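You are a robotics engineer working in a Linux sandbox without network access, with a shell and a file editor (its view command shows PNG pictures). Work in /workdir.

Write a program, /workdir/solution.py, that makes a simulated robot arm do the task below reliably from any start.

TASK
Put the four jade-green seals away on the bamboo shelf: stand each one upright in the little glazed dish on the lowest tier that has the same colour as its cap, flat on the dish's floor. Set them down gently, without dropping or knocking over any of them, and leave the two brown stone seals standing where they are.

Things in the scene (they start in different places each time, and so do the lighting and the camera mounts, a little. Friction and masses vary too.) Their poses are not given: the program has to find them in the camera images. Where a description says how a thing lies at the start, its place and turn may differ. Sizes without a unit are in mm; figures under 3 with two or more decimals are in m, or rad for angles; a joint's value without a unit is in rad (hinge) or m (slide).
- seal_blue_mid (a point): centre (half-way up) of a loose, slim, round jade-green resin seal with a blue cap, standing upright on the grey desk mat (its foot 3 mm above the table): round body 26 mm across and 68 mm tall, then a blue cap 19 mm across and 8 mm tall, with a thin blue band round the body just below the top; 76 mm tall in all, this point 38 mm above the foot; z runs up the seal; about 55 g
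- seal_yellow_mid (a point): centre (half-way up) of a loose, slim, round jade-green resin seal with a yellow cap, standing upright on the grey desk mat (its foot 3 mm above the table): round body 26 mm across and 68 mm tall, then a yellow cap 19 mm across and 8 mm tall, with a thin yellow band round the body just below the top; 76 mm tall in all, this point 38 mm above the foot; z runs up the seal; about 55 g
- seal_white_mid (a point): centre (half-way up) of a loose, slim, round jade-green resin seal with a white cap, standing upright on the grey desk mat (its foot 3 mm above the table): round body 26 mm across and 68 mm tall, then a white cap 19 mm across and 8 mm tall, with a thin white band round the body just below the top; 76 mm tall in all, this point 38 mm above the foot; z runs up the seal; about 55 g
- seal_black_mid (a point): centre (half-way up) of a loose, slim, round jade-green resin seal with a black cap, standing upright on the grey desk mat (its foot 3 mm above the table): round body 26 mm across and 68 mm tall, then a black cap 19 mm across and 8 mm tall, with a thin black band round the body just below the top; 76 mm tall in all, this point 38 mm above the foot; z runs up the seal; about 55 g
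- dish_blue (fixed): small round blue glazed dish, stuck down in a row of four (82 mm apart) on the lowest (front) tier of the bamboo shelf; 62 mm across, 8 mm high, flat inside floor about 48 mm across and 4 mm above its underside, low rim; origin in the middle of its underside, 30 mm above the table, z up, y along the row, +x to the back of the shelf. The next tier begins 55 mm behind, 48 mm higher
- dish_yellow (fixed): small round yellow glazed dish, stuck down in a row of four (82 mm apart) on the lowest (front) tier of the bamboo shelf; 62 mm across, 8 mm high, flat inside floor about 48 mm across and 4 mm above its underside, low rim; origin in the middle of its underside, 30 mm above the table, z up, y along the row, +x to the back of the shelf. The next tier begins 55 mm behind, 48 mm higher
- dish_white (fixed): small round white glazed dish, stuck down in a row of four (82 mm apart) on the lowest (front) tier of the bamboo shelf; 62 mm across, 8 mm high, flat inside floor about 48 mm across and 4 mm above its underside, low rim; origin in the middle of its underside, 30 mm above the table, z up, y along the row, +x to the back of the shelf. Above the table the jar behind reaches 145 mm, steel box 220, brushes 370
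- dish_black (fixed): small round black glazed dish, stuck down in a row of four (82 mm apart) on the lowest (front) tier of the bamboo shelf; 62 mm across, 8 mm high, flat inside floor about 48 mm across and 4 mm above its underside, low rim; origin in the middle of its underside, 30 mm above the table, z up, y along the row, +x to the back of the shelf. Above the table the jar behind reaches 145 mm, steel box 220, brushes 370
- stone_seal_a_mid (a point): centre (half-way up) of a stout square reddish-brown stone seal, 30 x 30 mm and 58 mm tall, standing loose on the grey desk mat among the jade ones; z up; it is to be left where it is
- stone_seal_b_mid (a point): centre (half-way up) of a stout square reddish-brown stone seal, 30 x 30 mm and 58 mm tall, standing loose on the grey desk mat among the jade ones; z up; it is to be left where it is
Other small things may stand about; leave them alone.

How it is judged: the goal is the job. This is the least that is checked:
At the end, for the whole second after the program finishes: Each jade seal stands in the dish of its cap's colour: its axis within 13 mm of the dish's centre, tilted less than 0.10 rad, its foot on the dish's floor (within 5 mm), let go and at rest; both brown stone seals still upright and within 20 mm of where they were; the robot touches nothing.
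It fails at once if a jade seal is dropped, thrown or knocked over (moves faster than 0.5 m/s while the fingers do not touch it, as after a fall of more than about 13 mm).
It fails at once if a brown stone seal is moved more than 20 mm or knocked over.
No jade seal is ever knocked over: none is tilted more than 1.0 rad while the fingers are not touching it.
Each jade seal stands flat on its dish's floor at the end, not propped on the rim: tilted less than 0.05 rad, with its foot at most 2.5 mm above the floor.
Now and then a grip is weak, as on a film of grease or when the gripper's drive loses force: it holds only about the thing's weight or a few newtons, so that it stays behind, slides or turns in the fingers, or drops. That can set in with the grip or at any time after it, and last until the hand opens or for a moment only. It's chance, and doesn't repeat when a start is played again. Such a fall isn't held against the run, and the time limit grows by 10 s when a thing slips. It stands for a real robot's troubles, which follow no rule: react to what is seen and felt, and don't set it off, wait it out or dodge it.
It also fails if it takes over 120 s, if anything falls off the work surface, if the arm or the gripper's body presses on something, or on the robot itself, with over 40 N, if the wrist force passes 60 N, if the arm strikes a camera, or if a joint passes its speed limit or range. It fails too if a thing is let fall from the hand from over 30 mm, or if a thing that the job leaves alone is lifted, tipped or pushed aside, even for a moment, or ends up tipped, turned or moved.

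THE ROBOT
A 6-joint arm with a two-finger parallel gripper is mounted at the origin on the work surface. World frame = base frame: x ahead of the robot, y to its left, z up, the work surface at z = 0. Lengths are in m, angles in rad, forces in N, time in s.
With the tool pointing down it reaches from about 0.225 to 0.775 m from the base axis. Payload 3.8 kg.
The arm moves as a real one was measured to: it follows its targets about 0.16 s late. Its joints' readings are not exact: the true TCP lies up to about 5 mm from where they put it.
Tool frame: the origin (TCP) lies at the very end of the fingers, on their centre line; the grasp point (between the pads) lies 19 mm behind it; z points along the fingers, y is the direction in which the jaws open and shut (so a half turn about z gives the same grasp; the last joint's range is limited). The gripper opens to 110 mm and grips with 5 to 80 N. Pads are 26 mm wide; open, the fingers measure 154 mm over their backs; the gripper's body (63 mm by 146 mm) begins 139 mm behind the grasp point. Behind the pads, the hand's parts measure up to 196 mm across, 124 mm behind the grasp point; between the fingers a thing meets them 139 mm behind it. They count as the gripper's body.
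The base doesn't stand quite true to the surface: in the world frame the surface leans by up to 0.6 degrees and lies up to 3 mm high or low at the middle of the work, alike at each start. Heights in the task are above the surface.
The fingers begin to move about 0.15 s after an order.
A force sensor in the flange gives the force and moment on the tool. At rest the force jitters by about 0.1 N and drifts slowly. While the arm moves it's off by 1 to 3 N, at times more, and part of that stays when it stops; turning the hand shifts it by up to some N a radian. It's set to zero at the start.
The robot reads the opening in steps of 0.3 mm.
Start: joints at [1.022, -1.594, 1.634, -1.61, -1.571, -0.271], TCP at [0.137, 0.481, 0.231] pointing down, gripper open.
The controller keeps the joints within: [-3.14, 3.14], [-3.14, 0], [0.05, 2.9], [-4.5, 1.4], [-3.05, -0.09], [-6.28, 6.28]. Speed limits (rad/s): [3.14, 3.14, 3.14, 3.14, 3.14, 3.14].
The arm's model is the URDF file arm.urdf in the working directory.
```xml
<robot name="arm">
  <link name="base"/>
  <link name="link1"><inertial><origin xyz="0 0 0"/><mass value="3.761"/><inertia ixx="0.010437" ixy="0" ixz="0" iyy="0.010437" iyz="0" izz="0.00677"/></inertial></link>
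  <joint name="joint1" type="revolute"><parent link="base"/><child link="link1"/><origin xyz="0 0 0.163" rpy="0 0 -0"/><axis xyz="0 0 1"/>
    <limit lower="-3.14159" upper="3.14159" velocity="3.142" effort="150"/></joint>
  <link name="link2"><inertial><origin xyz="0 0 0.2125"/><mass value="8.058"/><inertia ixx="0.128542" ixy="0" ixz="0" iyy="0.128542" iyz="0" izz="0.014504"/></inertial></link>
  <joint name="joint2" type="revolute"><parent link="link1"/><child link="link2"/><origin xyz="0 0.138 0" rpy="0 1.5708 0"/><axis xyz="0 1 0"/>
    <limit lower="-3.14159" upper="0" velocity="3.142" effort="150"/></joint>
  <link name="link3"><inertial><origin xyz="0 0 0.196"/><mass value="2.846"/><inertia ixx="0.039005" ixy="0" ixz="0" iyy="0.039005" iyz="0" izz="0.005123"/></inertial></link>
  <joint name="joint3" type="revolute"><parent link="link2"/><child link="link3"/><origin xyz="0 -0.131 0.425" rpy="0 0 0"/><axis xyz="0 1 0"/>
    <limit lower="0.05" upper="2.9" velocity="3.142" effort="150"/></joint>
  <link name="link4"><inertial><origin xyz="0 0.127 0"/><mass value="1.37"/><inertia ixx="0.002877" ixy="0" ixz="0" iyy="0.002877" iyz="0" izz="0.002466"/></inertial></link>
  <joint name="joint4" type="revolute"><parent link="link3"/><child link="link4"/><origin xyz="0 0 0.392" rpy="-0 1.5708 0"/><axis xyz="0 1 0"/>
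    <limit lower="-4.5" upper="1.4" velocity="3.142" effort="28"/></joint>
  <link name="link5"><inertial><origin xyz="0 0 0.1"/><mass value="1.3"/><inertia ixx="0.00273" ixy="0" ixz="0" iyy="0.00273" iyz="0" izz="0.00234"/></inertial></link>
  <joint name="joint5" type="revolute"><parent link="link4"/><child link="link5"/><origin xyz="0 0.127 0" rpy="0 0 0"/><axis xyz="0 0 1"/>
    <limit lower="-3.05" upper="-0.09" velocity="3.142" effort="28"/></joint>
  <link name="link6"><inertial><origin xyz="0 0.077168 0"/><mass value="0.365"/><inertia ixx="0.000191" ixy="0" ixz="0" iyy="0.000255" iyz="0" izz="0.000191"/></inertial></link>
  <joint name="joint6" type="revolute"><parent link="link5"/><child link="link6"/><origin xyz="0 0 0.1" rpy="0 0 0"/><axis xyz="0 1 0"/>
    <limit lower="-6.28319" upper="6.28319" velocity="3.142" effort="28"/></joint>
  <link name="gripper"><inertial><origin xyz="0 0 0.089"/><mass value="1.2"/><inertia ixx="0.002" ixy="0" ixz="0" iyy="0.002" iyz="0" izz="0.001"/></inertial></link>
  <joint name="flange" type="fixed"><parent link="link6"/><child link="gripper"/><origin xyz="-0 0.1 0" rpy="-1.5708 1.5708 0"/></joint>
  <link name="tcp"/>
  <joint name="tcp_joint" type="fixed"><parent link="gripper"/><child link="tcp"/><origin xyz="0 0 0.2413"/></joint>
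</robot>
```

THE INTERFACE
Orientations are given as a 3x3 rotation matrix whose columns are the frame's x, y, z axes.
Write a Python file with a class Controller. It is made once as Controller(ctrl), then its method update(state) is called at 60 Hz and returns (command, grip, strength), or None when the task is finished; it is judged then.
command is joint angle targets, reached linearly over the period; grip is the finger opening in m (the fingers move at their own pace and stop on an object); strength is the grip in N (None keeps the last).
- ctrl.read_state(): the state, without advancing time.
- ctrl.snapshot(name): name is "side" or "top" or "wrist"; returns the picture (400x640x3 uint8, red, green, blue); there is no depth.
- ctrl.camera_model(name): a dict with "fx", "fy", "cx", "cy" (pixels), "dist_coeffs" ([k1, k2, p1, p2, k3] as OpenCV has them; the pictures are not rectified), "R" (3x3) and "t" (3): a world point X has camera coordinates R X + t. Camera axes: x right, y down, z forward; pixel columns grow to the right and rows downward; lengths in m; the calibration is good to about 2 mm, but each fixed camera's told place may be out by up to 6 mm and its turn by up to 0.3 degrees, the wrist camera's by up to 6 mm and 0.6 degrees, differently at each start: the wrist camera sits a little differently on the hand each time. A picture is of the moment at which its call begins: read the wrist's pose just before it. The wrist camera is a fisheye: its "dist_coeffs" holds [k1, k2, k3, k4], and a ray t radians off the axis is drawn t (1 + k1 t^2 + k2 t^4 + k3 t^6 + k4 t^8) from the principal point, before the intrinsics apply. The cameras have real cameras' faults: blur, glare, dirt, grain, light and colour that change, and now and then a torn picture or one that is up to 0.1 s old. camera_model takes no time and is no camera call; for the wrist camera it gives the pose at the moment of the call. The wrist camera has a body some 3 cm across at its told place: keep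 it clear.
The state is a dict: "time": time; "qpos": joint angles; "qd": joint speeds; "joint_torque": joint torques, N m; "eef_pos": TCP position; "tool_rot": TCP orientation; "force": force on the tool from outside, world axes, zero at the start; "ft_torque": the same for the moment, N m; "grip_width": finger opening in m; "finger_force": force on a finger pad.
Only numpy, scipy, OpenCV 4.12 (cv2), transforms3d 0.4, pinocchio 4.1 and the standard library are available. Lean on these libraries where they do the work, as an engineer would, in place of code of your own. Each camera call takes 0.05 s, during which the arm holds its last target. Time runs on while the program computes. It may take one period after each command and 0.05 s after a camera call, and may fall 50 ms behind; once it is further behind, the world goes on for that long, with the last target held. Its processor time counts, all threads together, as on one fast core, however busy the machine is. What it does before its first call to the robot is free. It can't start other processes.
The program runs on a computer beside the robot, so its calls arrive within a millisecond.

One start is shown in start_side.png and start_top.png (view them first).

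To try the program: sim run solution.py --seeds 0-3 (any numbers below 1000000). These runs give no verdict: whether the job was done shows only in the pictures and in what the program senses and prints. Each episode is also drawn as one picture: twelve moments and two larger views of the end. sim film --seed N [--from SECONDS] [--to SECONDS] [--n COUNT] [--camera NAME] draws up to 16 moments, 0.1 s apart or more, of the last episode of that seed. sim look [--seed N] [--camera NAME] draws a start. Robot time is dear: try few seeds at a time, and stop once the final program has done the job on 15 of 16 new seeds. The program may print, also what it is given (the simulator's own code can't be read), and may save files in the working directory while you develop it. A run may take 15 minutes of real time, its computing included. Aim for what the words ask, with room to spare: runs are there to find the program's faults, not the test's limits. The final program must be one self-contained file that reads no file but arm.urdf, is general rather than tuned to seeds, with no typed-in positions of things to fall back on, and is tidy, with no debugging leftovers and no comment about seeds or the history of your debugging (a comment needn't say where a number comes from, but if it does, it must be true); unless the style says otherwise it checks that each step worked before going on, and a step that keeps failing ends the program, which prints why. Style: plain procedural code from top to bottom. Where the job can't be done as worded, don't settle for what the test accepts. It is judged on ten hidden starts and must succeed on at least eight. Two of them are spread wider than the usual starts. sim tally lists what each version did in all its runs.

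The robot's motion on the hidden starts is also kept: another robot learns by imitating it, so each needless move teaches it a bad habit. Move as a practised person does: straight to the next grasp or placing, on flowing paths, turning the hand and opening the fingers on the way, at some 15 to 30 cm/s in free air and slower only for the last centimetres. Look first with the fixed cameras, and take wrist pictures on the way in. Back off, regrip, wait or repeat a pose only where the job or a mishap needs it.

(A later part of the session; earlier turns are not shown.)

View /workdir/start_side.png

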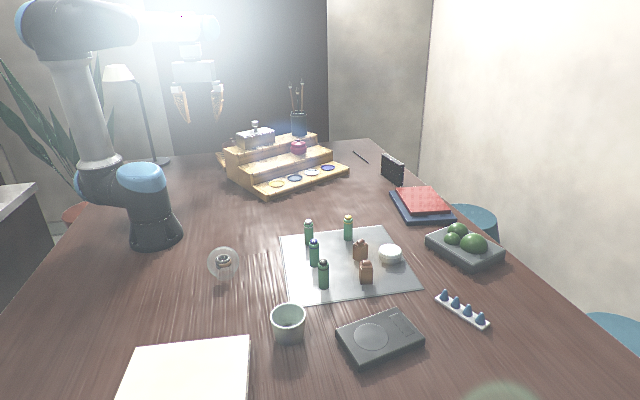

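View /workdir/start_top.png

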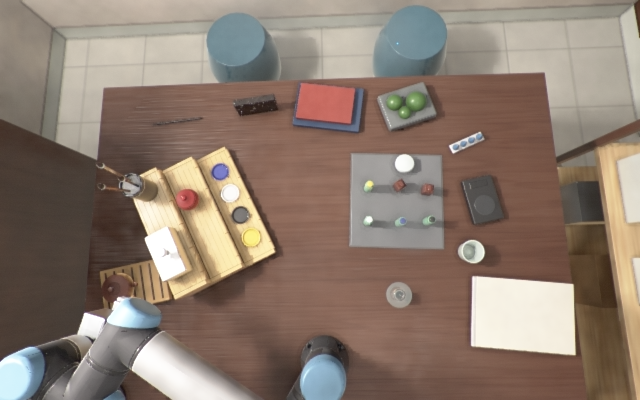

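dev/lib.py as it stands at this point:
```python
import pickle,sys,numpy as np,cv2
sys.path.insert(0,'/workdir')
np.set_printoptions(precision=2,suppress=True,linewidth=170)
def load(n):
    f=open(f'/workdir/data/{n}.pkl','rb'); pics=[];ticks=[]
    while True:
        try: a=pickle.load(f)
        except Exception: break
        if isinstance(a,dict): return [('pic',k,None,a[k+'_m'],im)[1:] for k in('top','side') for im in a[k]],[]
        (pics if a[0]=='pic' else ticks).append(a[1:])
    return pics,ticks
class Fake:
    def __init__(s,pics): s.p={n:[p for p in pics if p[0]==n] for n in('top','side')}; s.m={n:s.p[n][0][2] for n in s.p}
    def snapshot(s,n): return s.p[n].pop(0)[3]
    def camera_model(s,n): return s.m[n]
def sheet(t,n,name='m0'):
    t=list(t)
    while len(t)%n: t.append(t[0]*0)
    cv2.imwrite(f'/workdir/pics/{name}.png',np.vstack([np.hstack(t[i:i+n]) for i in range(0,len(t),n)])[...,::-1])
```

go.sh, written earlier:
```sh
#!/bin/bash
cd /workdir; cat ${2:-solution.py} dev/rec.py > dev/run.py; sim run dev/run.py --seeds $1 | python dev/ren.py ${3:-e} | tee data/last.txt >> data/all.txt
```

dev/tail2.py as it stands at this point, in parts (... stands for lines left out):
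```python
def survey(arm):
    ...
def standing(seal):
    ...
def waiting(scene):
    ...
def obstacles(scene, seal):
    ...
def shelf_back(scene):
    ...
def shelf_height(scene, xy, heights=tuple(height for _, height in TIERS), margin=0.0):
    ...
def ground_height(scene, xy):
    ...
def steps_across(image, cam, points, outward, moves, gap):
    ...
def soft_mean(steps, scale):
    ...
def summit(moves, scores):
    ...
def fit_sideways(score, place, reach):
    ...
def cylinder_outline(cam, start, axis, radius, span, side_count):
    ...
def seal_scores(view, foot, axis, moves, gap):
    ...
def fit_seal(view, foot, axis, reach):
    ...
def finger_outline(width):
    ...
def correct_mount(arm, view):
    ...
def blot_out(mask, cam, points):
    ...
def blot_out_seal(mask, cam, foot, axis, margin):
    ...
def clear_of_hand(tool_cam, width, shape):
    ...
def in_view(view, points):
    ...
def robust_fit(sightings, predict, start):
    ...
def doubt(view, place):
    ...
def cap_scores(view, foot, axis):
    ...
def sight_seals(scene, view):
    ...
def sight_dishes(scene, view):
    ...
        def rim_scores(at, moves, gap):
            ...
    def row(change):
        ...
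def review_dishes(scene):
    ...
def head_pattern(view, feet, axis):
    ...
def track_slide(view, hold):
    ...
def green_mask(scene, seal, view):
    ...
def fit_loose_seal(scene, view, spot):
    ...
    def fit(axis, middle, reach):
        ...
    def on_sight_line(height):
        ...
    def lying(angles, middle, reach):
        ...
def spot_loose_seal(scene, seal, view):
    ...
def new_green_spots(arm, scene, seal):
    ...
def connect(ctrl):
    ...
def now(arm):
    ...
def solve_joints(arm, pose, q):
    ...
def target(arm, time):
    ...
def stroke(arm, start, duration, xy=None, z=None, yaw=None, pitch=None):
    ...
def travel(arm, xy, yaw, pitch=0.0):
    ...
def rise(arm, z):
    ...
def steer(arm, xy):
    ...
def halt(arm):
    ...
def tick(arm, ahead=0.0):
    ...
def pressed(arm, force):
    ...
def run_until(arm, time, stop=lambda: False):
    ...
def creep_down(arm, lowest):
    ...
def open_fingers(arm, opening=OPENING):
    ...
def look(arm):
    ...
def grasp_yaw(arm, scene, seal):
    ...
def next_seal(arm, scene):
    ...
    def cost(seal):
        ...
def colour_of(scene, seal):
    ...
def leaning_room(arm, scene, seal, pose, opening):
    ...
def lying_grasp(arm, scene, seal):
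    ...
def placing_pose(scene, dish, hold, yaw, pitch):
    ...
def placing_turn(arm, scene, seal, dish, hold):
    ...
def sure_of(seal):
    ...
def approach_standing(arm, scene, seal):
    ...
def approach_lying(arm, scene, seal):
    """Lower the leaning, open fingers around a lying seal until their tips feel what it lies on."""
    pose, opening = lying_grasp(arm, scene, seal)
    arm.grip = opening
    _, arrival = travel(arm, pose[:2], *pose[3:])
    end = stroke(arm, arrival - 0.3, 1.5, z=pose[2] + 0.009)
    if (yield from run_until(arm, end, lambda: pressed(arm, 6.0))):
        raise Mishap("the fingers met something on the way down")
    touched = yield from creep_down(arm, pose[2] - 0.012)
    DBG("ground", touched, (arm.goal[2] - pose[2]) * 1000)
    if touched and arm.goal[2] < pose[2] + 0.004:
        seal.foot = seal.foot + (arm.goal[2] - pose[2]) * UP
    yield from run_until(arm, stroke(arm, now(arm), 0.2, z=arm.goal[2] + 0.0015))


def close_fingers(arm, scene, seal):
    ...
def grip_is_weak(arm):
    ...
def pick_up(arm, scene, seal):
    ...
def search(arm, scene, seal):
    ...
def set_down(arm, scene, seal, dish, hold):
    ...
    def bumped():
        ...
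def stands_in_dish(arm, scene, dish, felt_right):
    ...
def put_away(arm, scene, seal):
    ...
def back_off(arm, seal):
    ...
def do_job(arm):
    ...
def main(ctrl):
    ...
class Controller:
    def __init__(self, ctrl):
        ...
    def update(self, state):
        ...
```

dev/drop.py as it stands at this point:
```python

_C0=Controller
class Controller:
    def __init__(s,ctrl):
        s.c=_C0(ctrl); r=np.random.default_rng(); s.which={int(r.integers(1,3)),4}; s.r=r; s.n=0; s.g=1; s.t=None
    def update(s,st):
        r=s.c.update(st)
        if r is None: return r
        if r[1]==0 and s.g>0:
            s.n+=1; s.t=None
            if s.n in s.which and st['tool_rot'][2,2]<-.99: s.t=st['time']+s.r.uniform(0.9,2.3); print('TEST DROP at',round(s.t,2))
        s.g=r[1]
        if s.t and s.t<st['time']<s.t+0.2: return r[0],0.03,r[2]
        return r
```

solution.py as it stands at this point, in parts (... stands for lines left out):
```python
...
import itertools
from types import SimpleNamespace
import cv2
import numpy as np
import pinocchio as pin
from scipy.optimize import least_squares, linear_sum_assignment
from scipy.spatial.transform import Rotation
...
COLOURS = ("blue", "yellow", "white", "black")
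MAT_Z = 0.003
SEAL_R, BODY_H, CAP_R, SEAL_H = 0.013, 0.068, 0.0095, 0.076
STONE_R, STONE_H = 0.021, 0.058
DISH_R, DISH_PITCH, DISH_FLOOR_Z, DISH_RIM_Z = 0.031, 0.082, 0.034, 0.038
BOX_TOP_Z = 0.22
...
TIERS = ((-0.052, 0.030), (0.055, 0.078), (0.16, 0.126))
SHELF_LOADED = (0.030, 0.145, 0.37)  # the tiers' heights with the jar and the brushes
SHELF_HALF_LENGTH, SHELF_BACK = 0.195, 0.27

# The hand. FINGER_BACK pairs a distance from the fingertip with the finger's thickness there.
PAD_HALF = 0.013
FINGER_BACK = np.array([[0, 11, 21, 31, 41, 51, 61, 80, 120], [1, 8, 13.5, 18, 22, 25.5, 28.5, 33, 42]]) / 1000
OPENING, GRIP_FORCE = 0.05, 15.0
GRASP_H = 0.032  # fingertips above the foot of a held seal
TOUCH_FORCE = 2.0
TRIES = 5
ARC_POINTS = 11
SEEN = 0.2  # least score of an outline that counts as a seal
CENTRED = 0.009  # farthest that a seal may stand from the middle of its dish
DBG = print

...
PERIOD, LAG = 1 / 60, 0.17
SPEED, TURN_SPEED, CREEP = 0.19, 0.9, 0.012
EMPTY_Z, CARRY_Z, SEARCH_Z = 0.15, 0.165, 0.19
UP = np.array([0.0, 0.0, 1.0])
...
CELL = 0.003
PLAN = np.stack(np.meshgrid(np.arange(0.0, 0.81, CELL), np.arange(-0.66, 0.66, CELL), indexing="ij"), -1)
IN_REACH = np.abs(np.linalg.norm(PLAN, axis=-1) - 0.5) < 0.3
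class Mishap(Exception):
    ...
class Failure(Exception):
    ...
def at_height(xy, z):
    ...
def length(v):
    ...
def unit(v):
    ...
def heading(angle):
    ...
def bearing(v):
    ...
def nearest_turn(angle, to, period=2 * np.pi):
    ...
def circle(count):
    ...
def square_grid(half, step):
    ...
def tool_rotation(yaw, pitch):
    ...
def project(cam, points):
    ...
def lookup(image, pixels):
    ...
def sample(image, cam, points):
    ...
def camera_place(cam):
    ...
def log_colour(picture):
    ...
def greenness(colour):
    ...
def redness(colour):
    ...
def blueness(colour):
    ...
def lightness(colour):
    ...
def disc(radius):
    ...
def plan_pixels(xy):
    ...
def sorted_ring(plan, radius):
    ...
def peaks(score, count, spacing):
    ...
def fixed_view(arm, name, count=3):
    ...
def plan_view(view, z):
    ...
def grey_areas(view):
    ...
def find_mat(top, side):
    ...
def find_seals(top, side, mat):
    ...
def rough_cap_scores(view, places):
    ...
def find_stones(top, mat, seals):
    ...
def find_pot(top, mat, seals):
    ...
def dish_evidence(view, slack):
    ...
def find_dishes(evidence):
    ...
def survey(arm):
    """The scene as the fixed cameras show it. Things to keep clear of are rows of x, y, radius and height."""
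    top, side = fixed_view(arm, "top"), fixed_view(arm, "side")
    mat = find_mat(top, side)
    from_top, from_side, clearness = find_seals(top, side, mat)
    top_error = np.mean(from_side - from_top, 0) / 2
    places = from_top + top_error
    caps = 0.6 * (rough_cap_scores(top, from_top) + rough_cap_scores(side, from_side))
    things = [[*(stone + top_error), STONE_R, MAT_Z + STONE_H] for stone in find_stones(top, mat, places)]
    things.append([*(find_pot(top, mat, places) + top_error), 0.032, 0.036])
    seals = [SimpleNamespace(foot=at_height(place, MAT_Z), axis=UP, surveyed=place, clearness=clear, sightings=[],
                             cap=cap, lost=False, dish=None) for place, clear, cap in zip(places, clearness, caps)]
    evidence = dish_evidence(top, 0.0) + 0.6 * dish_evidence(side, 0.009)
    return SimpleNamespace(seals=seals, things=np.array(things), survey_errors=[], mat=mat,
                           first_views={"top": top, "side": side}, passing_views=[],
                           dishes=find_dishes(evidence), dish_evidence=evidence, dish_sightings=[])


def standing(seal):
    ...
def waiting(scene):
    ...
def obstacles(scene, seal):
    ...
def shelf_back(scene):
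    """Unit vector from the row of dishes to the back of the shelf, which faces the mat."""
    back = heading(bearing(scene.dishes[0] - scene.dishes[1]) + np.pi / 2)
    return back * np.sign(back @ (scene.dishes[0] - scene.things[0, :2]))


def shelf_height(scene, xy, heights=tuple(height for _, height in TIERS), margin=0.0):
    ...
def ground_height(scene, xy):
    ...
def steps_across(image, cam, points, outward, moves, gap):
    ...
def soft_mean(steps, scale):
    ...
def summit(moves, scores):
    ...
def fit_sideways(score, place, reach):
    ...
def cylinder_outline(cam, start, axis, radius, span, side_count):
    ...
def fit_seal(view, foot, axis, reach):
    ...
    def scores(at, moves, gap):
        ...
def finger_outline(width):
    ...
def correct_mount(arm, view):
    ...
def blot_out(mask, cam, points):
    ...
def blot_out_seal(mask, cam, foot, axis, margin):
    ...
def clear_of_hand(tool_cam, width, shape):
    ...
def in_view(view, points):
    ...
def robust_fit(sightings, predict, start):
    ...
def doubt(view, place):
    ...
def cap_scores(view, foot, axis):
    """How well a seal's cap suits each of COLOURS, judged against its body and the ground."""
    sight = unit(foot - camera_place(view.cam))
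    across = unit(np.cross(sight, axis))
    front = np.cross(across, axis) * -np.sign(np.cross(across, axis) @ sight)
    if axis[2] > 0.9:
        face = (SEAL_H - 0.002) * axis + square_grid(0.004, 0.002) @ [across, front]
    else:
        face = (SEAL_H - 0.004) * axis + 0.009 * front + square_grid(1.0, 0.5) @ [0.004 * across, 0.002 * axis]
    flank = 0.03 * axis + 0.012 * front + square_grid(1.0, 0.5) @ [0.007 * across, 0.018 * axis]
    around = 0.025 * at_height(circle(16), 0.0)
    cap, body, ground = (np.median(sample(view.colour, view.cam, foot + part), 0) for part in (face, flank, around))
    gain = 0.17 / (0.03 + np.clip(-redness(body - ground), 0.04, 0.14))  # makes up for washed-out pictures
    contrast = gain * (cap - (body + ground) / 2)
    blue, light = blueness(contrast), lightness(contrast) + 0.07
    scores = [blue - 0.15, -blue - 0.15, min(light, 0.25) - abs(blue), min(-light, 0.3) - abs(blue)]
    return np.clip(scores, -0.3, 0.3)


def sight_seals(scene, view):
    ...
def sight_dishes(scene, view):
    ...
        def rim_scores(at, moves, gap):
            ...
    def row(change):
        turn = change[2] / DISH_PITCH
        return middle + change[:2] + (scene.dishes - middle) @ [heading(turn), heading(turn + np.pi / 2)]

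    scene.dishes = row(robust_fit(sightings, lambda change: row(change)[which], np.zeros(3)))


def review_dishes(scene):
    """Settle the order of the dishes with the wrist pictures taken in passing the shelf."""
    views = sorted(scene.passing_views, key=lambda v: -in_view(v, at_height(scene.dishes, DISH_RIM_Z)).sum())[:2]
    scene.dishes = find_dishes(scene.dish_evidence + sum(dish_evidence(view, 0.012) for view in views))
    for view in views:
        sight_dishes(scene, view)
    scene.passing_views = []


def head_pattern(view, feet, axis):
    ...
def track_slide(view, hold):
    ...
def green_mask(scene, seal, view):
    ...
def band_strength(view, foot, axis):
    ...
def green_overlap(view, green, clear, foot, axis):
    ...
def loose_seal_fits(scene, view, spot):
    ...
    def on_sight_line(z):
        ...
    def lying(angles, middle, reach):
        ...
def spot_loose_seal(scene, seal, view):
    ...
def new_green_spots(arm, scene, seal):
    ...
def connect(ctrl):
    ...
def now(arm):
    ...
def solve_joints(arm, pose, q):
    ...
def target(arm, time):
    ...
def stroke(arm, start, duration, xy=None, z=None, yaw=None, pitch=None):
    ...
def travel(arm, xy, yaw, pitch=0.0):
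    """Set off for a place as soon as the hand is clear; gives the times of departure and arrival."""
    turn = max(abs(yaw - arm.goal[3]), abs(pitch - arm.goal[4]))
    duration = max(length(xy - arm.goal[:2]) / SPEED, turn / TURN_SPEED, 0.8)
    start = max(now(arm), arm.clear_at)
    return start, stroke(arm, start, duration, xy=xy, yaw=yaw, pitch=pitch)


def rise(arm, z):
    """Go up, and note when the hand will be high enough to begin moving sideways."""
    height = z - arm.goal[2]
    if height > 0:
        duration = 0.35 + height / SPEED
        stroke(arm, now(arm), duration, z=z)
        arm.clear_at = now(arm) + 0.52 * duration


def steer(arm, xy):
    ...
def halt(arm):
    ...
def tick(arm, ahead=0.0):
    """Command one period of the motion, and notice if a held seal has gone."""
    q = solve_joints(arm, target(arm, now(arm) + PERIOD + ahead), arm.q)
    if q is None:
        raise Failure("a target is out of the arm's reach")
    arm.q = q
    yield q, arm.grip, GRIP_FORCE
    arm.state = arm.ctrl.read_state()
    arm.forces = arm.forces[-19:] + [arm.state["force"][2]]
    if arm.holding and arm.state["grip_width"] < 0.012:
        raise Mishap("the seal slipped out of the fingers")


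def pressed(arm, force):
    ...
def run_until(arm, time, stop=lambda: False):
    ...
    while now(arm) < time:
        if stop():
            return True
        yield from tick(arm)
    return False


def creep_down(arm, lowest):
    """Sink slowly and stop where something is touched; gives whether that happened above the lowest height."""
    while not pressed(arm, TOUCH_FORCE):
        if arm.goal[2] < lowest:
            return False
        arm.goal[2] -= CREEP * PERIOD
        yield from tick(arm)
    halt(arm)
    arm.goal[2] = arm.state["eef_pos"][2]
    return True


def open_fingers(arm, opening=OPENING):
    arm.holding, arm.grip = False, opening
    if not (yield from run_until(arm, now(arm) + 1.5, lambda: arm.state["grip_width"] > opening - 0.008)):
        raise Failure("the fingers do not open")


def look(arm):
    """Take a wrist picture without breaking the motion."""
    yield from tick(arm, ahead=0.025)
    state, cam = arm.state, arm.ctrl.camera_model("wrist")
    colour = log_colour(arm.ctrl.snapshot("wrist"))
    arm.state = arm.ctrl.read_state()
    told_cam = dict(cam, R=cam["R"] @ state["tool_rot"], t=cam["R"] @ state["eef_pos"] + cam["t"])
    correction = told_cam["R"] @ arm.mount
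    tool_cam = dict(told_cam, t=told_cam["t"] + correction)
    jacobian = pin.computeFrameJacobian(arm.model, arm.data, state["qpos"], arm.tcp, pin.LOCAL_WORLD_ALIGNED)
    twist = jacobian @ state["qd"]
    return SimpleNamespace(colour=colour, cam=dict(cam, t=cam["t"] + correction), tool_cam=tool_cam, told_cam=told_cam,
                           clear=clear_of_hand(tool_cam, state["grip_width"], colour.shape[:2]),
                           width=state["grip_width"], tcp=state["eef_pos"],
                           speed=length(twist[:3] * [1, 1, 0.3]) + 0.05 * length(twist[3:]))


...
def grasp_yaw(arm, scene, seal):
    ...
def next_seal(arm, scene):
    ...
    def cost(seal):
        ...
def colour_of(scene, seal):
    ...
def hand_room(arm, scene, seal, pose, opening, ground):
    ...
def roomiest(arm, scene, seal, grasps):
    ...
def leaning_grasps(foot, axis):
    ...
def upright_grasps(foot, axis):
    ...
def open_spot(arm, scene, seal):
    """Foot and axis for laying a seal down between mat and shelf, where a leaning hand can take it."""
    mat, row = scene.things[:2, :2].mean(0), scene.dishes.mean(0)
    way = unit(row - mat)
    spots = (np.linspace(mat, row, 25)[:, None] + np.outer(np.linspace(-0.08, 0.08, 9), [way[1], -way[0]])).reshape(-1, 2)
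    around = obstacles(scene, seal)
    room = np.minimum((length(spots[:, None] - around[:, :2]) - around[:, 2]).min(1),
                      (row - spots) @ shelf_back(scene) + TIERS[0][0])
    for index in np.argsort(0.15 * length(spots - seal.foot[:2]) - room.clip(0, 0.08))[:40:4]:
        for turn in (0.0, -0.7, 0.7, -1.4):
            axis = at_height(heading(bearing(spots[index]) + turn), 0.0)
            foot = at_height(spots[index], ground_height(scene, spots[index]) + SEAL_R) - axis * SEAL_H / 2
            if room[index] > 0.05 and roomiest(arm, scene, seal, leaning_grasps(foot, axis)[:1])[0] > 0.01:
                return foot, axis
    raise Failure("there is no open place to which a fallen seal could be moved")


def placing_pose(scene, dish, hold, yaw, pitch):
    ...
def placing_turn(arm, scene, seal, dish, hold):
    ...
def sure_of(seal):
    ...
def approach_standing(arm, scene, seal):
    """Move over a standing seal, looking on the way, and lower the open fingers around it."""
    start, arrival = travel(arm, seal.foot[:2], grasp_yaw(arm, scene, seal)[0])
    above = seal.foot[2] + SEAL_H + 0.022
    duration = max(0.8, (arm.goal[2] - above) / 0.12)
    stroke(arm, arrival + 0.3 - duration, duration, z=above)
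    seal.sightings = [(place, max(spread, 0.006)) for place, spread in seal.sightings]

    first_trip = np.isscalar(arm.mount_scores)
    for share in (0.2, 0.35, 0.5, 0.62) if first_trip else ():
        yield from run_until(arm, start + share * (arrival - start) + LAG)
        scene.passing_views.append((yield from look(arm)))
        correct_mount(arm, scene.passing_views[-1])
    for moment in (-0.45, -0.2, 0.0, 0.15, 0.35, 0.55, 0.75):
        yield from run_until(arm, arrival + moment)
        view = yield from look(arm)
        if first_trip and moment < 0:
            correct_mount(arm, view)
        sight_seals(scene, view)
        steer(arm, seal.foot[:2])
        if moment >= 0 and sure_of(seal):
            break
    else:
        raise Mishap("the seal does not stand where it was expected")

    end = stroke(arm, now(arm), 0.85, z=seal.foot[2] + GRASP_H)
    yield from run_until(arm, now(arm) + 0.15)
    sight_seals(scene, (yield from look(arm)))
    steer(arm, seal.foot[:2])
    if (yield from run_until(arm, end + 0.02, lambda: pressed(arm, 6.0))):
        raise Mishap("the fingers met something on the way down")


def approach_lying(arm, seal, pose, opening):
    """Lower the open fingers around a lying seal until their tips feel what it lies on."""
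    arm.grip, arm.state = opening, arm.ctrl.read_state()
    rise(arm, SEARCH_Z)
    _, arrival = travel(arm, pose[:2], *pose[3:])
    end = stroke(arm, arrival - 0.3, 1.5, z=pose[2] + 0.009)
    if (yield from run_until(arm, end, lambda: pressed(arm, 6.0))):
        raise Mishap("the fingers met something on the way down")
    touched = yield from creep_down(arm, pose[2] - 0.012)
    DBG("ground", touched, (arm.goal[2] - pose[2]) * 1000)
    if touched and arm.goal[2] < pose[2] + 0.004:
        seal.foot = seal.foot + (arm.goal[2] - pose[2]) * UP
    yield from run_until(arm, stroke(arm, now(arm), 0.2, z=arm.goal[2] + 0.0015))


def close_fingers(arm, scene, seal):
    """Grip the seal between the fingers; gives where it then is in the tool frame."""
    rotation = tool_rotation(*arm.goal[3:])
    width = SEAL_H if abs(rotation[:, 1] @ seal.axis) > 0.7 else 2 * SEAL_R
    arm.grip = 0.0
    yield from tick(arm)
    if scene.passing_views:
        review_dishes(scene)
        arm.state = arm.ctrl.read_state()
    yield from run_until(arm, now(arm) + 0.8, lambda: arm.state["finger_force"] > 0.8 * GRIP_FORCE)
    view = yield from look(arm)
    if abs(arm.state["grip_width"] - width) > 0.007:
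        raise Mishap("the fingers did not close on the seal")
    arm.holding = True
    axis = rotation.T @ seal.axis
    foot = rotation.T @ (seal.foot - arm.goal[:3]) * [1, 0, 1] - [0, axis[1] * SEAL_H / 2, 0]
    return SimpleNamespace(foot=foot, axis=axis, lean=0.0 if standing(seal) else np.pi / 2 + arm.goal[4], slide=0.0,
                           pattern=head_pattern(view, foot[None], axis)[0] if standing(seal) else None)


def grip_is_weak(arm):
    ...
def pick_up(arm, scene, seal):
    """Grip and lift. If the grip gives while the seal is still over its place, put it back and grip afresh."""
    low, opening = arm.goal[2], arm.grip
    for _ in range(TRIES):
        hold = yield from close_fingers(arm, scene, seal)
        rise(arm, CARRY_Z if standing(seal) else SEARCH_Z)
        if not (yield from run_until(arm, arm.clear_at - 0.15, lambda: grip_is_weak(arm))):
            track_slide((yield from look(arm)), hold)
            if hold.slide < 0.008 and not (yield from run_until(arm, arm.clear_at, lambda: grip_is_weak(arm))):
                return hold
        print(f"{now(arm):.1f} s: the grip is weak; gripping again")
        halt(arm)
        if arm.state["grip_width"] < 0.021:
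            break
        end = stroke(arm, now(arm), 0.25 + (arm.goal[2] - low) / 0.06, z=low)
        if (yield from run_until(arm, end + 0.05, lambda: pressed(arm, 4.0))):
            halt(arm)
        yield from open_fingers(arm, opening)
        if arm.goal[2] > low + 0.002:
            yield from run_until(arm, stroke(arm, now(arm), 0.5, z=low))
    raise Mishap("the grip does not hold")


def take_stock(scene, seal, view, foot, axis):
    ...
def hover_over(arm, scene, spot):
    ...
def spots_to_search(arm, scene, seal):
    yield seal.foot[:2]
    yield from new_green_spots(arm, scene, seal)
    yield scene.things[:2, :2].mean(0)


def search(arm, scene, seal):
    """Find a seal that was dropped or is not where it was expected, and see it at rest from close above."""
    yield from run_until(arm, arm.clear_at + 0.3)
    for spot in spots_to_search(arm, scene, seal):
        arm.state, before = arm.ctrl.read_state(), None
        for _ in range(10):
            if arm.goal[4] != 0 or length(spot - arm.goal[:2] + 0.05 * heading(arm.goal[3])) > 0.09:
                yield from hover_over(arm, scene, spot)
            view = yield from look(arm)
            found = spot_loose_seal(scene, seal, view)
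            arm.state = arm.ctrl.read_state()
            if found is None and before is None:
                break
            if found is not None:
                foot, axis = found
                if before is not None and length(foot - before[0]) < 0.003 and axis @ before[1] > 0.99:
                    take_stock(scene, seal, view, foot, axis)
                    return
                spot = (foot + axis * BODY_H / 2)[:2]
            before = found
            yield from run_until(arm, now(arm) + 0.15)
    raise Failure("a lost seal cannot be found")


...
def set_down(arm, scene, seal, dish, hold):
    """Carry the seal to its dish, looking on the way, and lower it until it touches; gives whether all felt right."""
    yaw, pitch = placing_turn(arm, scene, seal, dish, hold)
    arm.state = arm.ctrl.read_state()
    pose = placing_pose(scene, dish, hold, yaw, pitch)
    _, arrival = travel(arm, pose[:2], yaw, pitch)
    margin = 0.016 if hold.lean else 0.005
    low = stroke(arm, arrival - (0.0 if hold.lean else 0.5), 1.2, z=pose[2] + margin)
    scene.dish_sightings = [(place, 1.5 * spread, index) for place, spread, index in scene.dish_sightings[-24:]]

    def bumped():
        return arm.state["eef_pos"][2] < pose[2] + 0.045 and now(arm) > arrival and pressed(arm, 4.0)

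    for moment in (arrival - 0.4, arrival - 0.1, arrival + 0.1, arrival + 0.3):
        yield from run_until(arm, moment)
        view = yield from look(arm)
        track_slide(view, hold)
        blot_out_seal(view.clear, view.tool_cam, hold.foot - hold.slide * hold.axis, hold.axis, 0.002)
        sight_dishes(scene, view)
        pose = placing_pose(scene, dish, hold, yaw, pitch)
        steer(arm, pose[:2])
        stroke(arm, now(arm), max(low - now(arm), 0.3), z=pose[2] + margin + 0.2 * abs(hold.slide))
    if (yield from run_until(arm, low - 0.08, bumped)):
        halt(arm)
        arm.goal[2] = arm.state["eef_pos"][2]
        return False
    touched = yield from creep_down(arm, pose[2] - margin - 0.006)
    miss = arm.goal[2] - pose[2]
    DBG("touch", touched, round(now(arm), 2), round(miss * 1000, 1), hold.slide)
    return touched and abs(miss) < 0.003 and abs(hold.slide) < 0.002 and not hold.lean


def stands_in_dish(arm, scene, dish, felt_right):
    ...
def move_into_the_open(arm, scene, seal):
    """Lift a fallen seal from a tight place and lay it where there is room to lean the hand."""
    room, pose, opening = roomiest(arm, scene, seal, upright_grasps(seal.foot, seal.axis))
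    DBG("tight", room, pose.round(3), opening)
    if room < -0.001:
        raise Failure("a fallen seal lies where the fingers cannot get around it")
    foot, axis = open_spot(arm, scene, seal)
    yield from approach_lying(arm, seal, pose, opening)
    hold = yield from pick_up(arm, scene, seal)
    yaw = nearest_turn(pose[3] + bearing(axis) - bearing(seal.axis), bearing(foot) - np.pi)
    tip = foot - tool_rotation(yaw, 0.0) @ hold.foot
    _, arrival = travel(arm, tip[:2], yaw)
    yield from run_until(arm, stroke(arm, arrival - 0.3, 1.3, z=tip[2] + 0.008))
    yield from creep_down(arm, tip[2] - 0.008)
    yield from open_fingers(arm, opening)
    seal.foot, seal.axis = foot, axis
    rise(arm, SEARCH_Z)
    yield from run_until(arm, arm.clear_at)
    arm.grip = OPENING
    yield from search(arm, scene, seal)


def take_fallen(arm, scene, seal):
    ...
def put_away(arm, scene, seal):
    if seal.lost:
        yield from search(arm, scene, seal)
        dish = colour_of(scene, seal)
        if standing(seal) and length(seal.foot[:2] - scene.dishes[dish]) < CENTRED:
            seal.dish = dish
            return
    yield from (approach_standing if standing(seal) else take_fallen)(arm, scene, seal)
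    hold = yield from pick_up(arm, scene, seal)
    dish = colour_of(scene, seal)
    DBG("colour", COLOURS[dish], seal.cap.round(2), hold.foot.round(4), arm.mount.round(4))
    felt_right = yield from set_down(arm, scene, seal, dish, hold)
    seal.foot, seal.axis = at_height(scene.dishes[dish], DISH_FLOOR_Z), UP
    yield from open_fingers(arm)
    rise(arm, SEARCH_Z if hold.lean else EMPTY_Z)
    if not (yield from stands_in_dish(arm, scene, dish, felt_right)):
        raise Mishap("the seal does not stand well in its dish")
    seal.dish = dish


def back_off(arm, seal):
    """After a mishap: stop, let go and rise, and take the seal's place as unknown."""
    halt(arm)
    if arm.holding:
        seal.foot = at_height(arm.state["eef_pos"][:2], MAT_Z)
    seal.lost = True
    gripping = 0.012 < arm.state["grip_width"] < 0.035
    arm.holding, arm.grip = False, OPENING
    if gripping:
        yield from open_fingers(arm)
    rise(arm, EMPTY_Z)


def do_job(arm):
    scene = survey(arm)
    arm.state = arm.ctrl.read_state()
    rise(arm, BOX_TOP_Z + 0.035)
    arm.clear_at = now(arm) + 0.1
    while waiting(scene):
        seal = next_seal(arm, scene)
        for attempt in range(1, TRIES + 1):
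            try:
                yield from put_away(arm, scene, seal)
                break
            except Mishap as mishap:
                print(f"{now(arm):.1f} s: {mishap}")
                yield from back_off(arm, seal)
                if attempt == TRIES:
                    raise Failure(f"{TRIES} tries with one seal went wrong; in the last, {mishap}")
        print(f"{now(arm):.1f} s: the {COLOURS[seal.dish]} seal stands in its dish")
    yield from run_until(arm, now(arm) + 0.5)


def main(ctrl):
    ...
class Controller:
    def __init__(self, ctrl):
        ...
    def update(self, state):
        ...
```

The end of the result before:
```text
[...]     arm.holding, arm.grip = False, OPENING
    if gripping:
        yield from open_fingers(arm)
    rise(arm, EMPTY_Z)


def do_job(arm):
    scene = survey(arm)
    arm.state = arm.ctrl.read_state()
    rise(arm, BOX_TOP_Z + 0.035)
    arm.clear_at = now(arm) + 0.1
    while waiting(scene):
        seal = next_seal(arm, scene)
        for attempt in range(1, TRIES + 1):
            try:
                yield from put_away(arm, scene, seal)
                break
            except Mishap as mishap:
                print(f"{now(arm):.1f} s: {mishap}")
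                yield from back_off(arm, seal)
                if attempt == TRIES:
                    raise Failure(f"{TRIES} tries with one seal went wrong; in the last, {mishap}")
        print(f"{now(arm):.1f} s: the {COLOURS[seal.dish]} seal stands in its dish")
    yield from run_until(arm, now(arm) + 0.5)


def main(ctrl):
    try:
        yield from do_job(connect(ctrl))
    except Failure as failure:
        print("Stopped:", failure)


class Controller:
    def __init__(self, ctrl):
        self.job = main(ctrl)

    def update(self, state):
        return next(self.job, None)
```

```bash
cd /workdir; cat > dev/t11.py <<'E'
from lib import *
import glob,os
A={'pick':[],'place fast':[],'creep':[]}
for f in glob.glob('data/e1??.pkl')+['data/e1.pkl','data/e6.pkl','data/e0.pkl']:
    _,t=load(os.path.basename(f)[:-4]); F=np.array([s['force'][2] for s,_ in t]);Z=np.array([s['eef_pos'][2] for s,_ in t]);G=np.array([r[1] if r else 1 for _,r in t])
    for i in range(20,len(t)):
        p=min(F[i-1:i+1])-np.median(F[i-19:i+1])
        if Z[i]<Z[i-1]-2e-5:
            if G[i]>0 and .037<Z[i]<.125 and t[i][0]['eef_pos'][1]<.05: A['pick'].append(p)
            if G[i]==0 and .075<Z[i]<.13: A['place fast'].append(p)
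            if G[i]==0 and .069<Z[i]<.075: A['creep'].append(p)
for k,v in A.items(): print(k,len(v),np.percentile(v,[50,99,99.9,100]))
E
python dev/t11.py
python - <<'E'
import re
s=open('/workdir/solution.py').read()
def rep(a,b):
    global s
    assert a in s,a
    s=s.replace(a,b)
def between(a,b,new):
    global s
    i=s.index(a);j=s.index(b,i); s=s[:i]+new+s[j:]
rep("blue - 0.15, -blue - 0.15","blue - 0.13, -blue - 0.13")
between("def creep_down","def open_fingers",'''def stop_sinking(arm):
    arm.strokes = [(start, duration, change * [1, 1, 0, 1, 1]) for start, duration, change in arm.strokes]
    arm.goal[2] = arm.state["eef_pos"][2]


def touch_down(arm, time, lowest):
    """Follow the descent until a time or a bump, then creep; gives whether a touch ended it above the lowest height."""
    if (yield from run_until(arm, time, lambda: pressed(arm, BUMP_FORCE))):
        stop_sinking(arm)
        yield from run_until(arm, now(arm) + 0.4)
    while not pressed(arm, TOUCH_FORCE):
        if arm.goal[2] <= lowest:
            return False
        arm.goal[2] -= CREEP * PERIOD
        yield from tick(arm)
    stop_sinking(arm)
    return True


''')
rep("TOUCH_FORCE = 2.0","TOUCH_FORCE, BUMP_FORCE = 2.0, 5.0")
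rep("pressed(arm, 6.0)","pressed(arm, BUMP_FORCE)")
rep('''    end = stroke(arm, arrival - 0.3, 1.5, z=pose[2] + 0.009)
    if (yield from run_until(arm, end, lambda: pressed(arm, BUMP_FORCE))):
        raise Mishap("the fingers met something on the way down")
    touched = yield from creep_down(arm, pose[2] - 0.012)
''','''    end = stroke(arm, arrival - 0.3, 1.5, z=pose[2] + 0.009)
    yield from run_until(arm, arrival + LAG)
    touched = yield from touch_down(arm, end, pose[2] - 0.012)
    if arm.goal[2] > pose[2] + 0.012:
        raise Mishap("the fingers met something on the way down")
''')
between('''        halt(arm)
        if arm.state["grip_width"] < 0.021:''','''    raise Mishap("the grip does not hold")''','''        halt(arm)
        if arm.goal[2] > low + 0.025:  # let the fingers show whether they still have the seal
            yield from run_until(arm, now(arm) + 0.25)
        end = stroke(arm, now(arm), 0.25 + (arm.goal[2] - low) / 0.06, z=low)
        yield from run_until(arm, now(arm) + 0.2)
        yield from touch_down(arm, end + 0.05, low)
        yield from open_fingers(arm, opening)
        if arm.goal[2] > low + 0.002:
            yield from run_until(arm, stroke(arm, now(arm), 0.3 + (arm.goal[2] - low) / 0.08, z=low))
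''')
between("\n    def bumped():","    for moment in (arrival - 0.4","")
between("    if (yield from run_until(arm, low - 0.08, bumped)):","    miss = arm","    touched = yield from touch_down(arm, low - 0.08, pose[2] - max(hold.slide, 0.0) - margin - 0.005)\n")
rep('''    yield from run_until(arm, stroke(arm, arrival - 0.3, 1.3, z=tip[2] + 0.008))
    yield from creep_down(arm, tip[2] - 0.008)
''','''    end = stroke(arm, arrival - 0.3, 1.3, z=tip[2] + 0.008)
    yield from run_until(arm, arrival + LAG)
    yield from touch_down(arm, end, tip[2] - 0.008)
''')
# the clock is read afresh wherever a move is begun
rep("    arm.grip, arm.state = opening, arm.ctrl.read_state()\n","    arm.grip = opening\n")
rep("        review_dishes(scene)\n        arm.state = arm.ctrl.read_state()\n","        review_dishes(scene)\n")
rep("        arm.state, before = arm.ctrl.read_state(), None\n","        before = None\n")
rep("view)\n            arm.state = arm.ctrl.read_state()\n","view)\n")
rep("hold)\n    arm.state = arm.ctrl.read_state()\n","hold)\n")
rep("    scene = survey(arm)\n    arm.state = arm.ctrl.read_state()\n","    scene = survey(arm)\n")
rep("    turn = max(abs(yaw - arm.goal[3])","    arm.state = arm.ctrl.read_state()\n    turn = max(abs(yaw - arm.goal[3])")
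rep("    height = z - arm.goal[2]\n","    arm.state = arm.ctrl.read_state()\n    height = z - arm.goal[2]\n")
rep('''    gripping = 0.012 < arm.state["grip_width"] < 0.035
    arm.holding, arm.grip = False, OPENING
    if gripping:
        yield from open_fingers(arm)
''','''    if arm.state["finger_force"] > 0.5 * GRIP_FORCE:
        yield from open_fingers(arm, max(OPENING, arm.state["grip_width"] + 0.018))
    arm.holding, arm.grip = False, max(OPENING, arm.grip)
''')
rep('''    yield from run_until(arm, arm.clear_at)
    arm.grip = OPENING
    yield from search''','''    yield from search''')
rep("    yield from run_until(arm, arm.clear_at + 0.3)\n    for spot","    yield from run_until(arm, arm.clear_at + 0.3)\n    arm.grip = OPENING\n    for spot")
rep("scene.things[:2, :2].mean(0)","scene.middle"); rep("scene.things[0, :2]","scene.middle")
rep("survey_errors=[], mat=mat,","survey_errors=[], mat=mat, middle=places.mean(0),")
open('/workdir/solution.py','w').write(s)
E
sed -i 's/s.which={int(r.integers(1,3)),4}/s.which={int(r.integers(1,3)),4,6}/; s/uniform(0.9,2.3)/uniform(1.3,2.8)/' dev/drop.py
cat solution.py dev/drop.py > dev/sd.py; dev/go.sh 101,102,109,115 dev/sd.py d; grep -v -E "^    (seal|dish|slide -?[01] |colour|ways|loose)" data/last.txt
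```

```text
pick 1756 [-0.28  1.26  8.76 12.45]
place fast 1030 [-0.35  1.04  1.26  1.92]
creep 525 [0.03 0.78 1.   1.05]
seed 101: ran (65.68 s, 2.15 s of it while the program computed)
  peaks (forces smoothed over 0.04 s; joint_speed as a share of its limit): {'wrist_N': 14.83, 'joint_speed': 0.52}
  printed:
    touch True 8.48 1.1 0.0
    placed [-3.6 -1.3] 0.45
    9.1 s: the black seal stands in its dish
    TEST DROP at 14.61
    15.1 s: the seal slipped out of the fingers
    lying grasp 0.012 [ 0.638  0.201  0.005 -1.833 -0.4  ] 0.05
    ground True 1.1772068835897413
    leaning place [ 0.012  0.012  0.     0.012 -1.    -0.008]
    touch True 25.95 7.3 0.0
    placed [-0.9 15.6] 0.29
    placed [0.1 3.6] 0.37
    26.9 s: the blue seal stands in its dish
    TEST DROP at 32.82
    33.3 s: the seal slipped out of the fingers
    tight 0.012 [ 0.699 -0.085  0.    -1.728  0.   ] 0.094
    ground True 11.414430701840434
    lying grasp 0.012 [ 0.59   0.049  0.007 -3.037 -0.6  ] 0.05
    ground True 0.7423057917969877
    leaning place [ 0.012  0.012  0.001  0.012 -1.    -0.008]
    touch True 53.6 6.5 0.0
    placed [0.2 2.8] 0.36
    54.3 s: the yellow seal stands in its dish
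    touch True 63.23 1.1 0.0
    placed [-2.3 -1. ] 0.37
    63.9 s: the white seal stands in its dish
seed 102: ran (61.43 s, 1.6 s of it while the program computed)
  peaks (forces smoothed over 0.04 s; joint_speed as a share of its limit): {'wrist_N': 9.3, 'joint_speed': 0.44}
  printed:
    touch True 9.38 0.9 0.0
    placed [-1.5 -1.1] 0.4
    10.0 s: the white seal stands in its dish
    TEST DROP at 14.97
    15.4 s: the seal slipped out of the fingers
    lying grasp 0.012 [ 0.387  0.037  0.007 -1.047 -0.6  ] 0.05
    ground True 0.21706946726524068
    leaning place [ 0.012  0.012  0.012  0.012 -0.001 -1.   ]
    touch True 27.13 2.7 0.0
    placed [1.2 3.2] 0.38
    27.9 s: the blue seal stands in its dish
    TEST DROP at 33.98
    34.4 s: the seal slipped out of the fingers
    touch True 40.88 0.5 0.0
    placed [-0.3 -1.2] 0.41
    41.5 s: the yellow seal stands in its dish
    TEST DROP at 48.17
    48.6 s: the seal slipped out of the fingers
    lying grasp 0.012 [ 0.636  0.084  0.007 -1.99  -0.6  ] 0.05
    ground True 0.38458739262301095
    leaning place [ 0.012  0.012  0.001  0.012 -1.    -0.008]
    touch True 58.92 5.5 0.0
    placed [1.1 3.8] 0.32
    59.6 s: the black seal stands in its dish
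seed 109: ran (42.74 s, 2.19 s of it while the program computed)
  peaks (forces smoothed over 0.04 s; joint_speed as a share of its limit): {'wrist_N': 39.71, 'joint_speed': 0.37}
  printed:
    touch True 8.88 0.5 0.0
    placed [-1.  -0.4] 0.44
    9.5 s: the white seal stands in its dish
    TEST DROP at 14.52
    slide 37 0.41 -0.19
    15.0 s: the seal slipped out of the fingers
    lying grasp 0.012 [ 0.757  0.027  0.005 -1.728 -0.4  ] 0.05
    20.8 s: the fingers met something on the way down
    lying grasp 0.012 [ 0.757  0.024  0.005 -1.728 -0.4  ] 0.05
    27.4 s: the fingers met something on the way down
    lying grasp 0.012 [ 0.755  0.017  0.007 -4.869 -0.6  ] 0.05
    34.5 s: the fingers met something on the way down
    lying grasp 0.012 [ 0.757  0.028  0.005 -1.728 -0.4  ] 0.05
    41.4 s: the fingers met something on the way down
    Stopped: 5 tries with one seal went wrong; in the last, the fingers met something on the way down
seed 115: ran (15.8 s, 0.48 s of it while the program computed)
  peaks (forces smoothed over 0.04 s; joint_speed as a share of its limit): {'wrist_N': 8.79, 'joint_speed': 0.28}
  printed:
    touch True 8.12 0.8 0.0
    placed [-1.3 -1.2] 0.45
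    8.8 s: the yellow seal stands in its dish
    TEST DROP at 12.99
    slide -10 0.1 -0.02
    13.4 s: the seal slipped out of the fingers
    tight -0.004005006291719581 [ 0.511  0.26   0.03  -1.309  0.   ] 0.04
    Stopped: a fallen seal lies where the fingers cannot get around it
seed 101 drawn, picture: /workdir/pics/film_89_101.png
seed 102 drawn, picture: /workdir/pics/film_89_102.png
seed 109 drawn, picture: /workdir/pics/film_89_109.png
seed 115 drawn, picture: /workdir/pics/film_89_115.png
4 run
```

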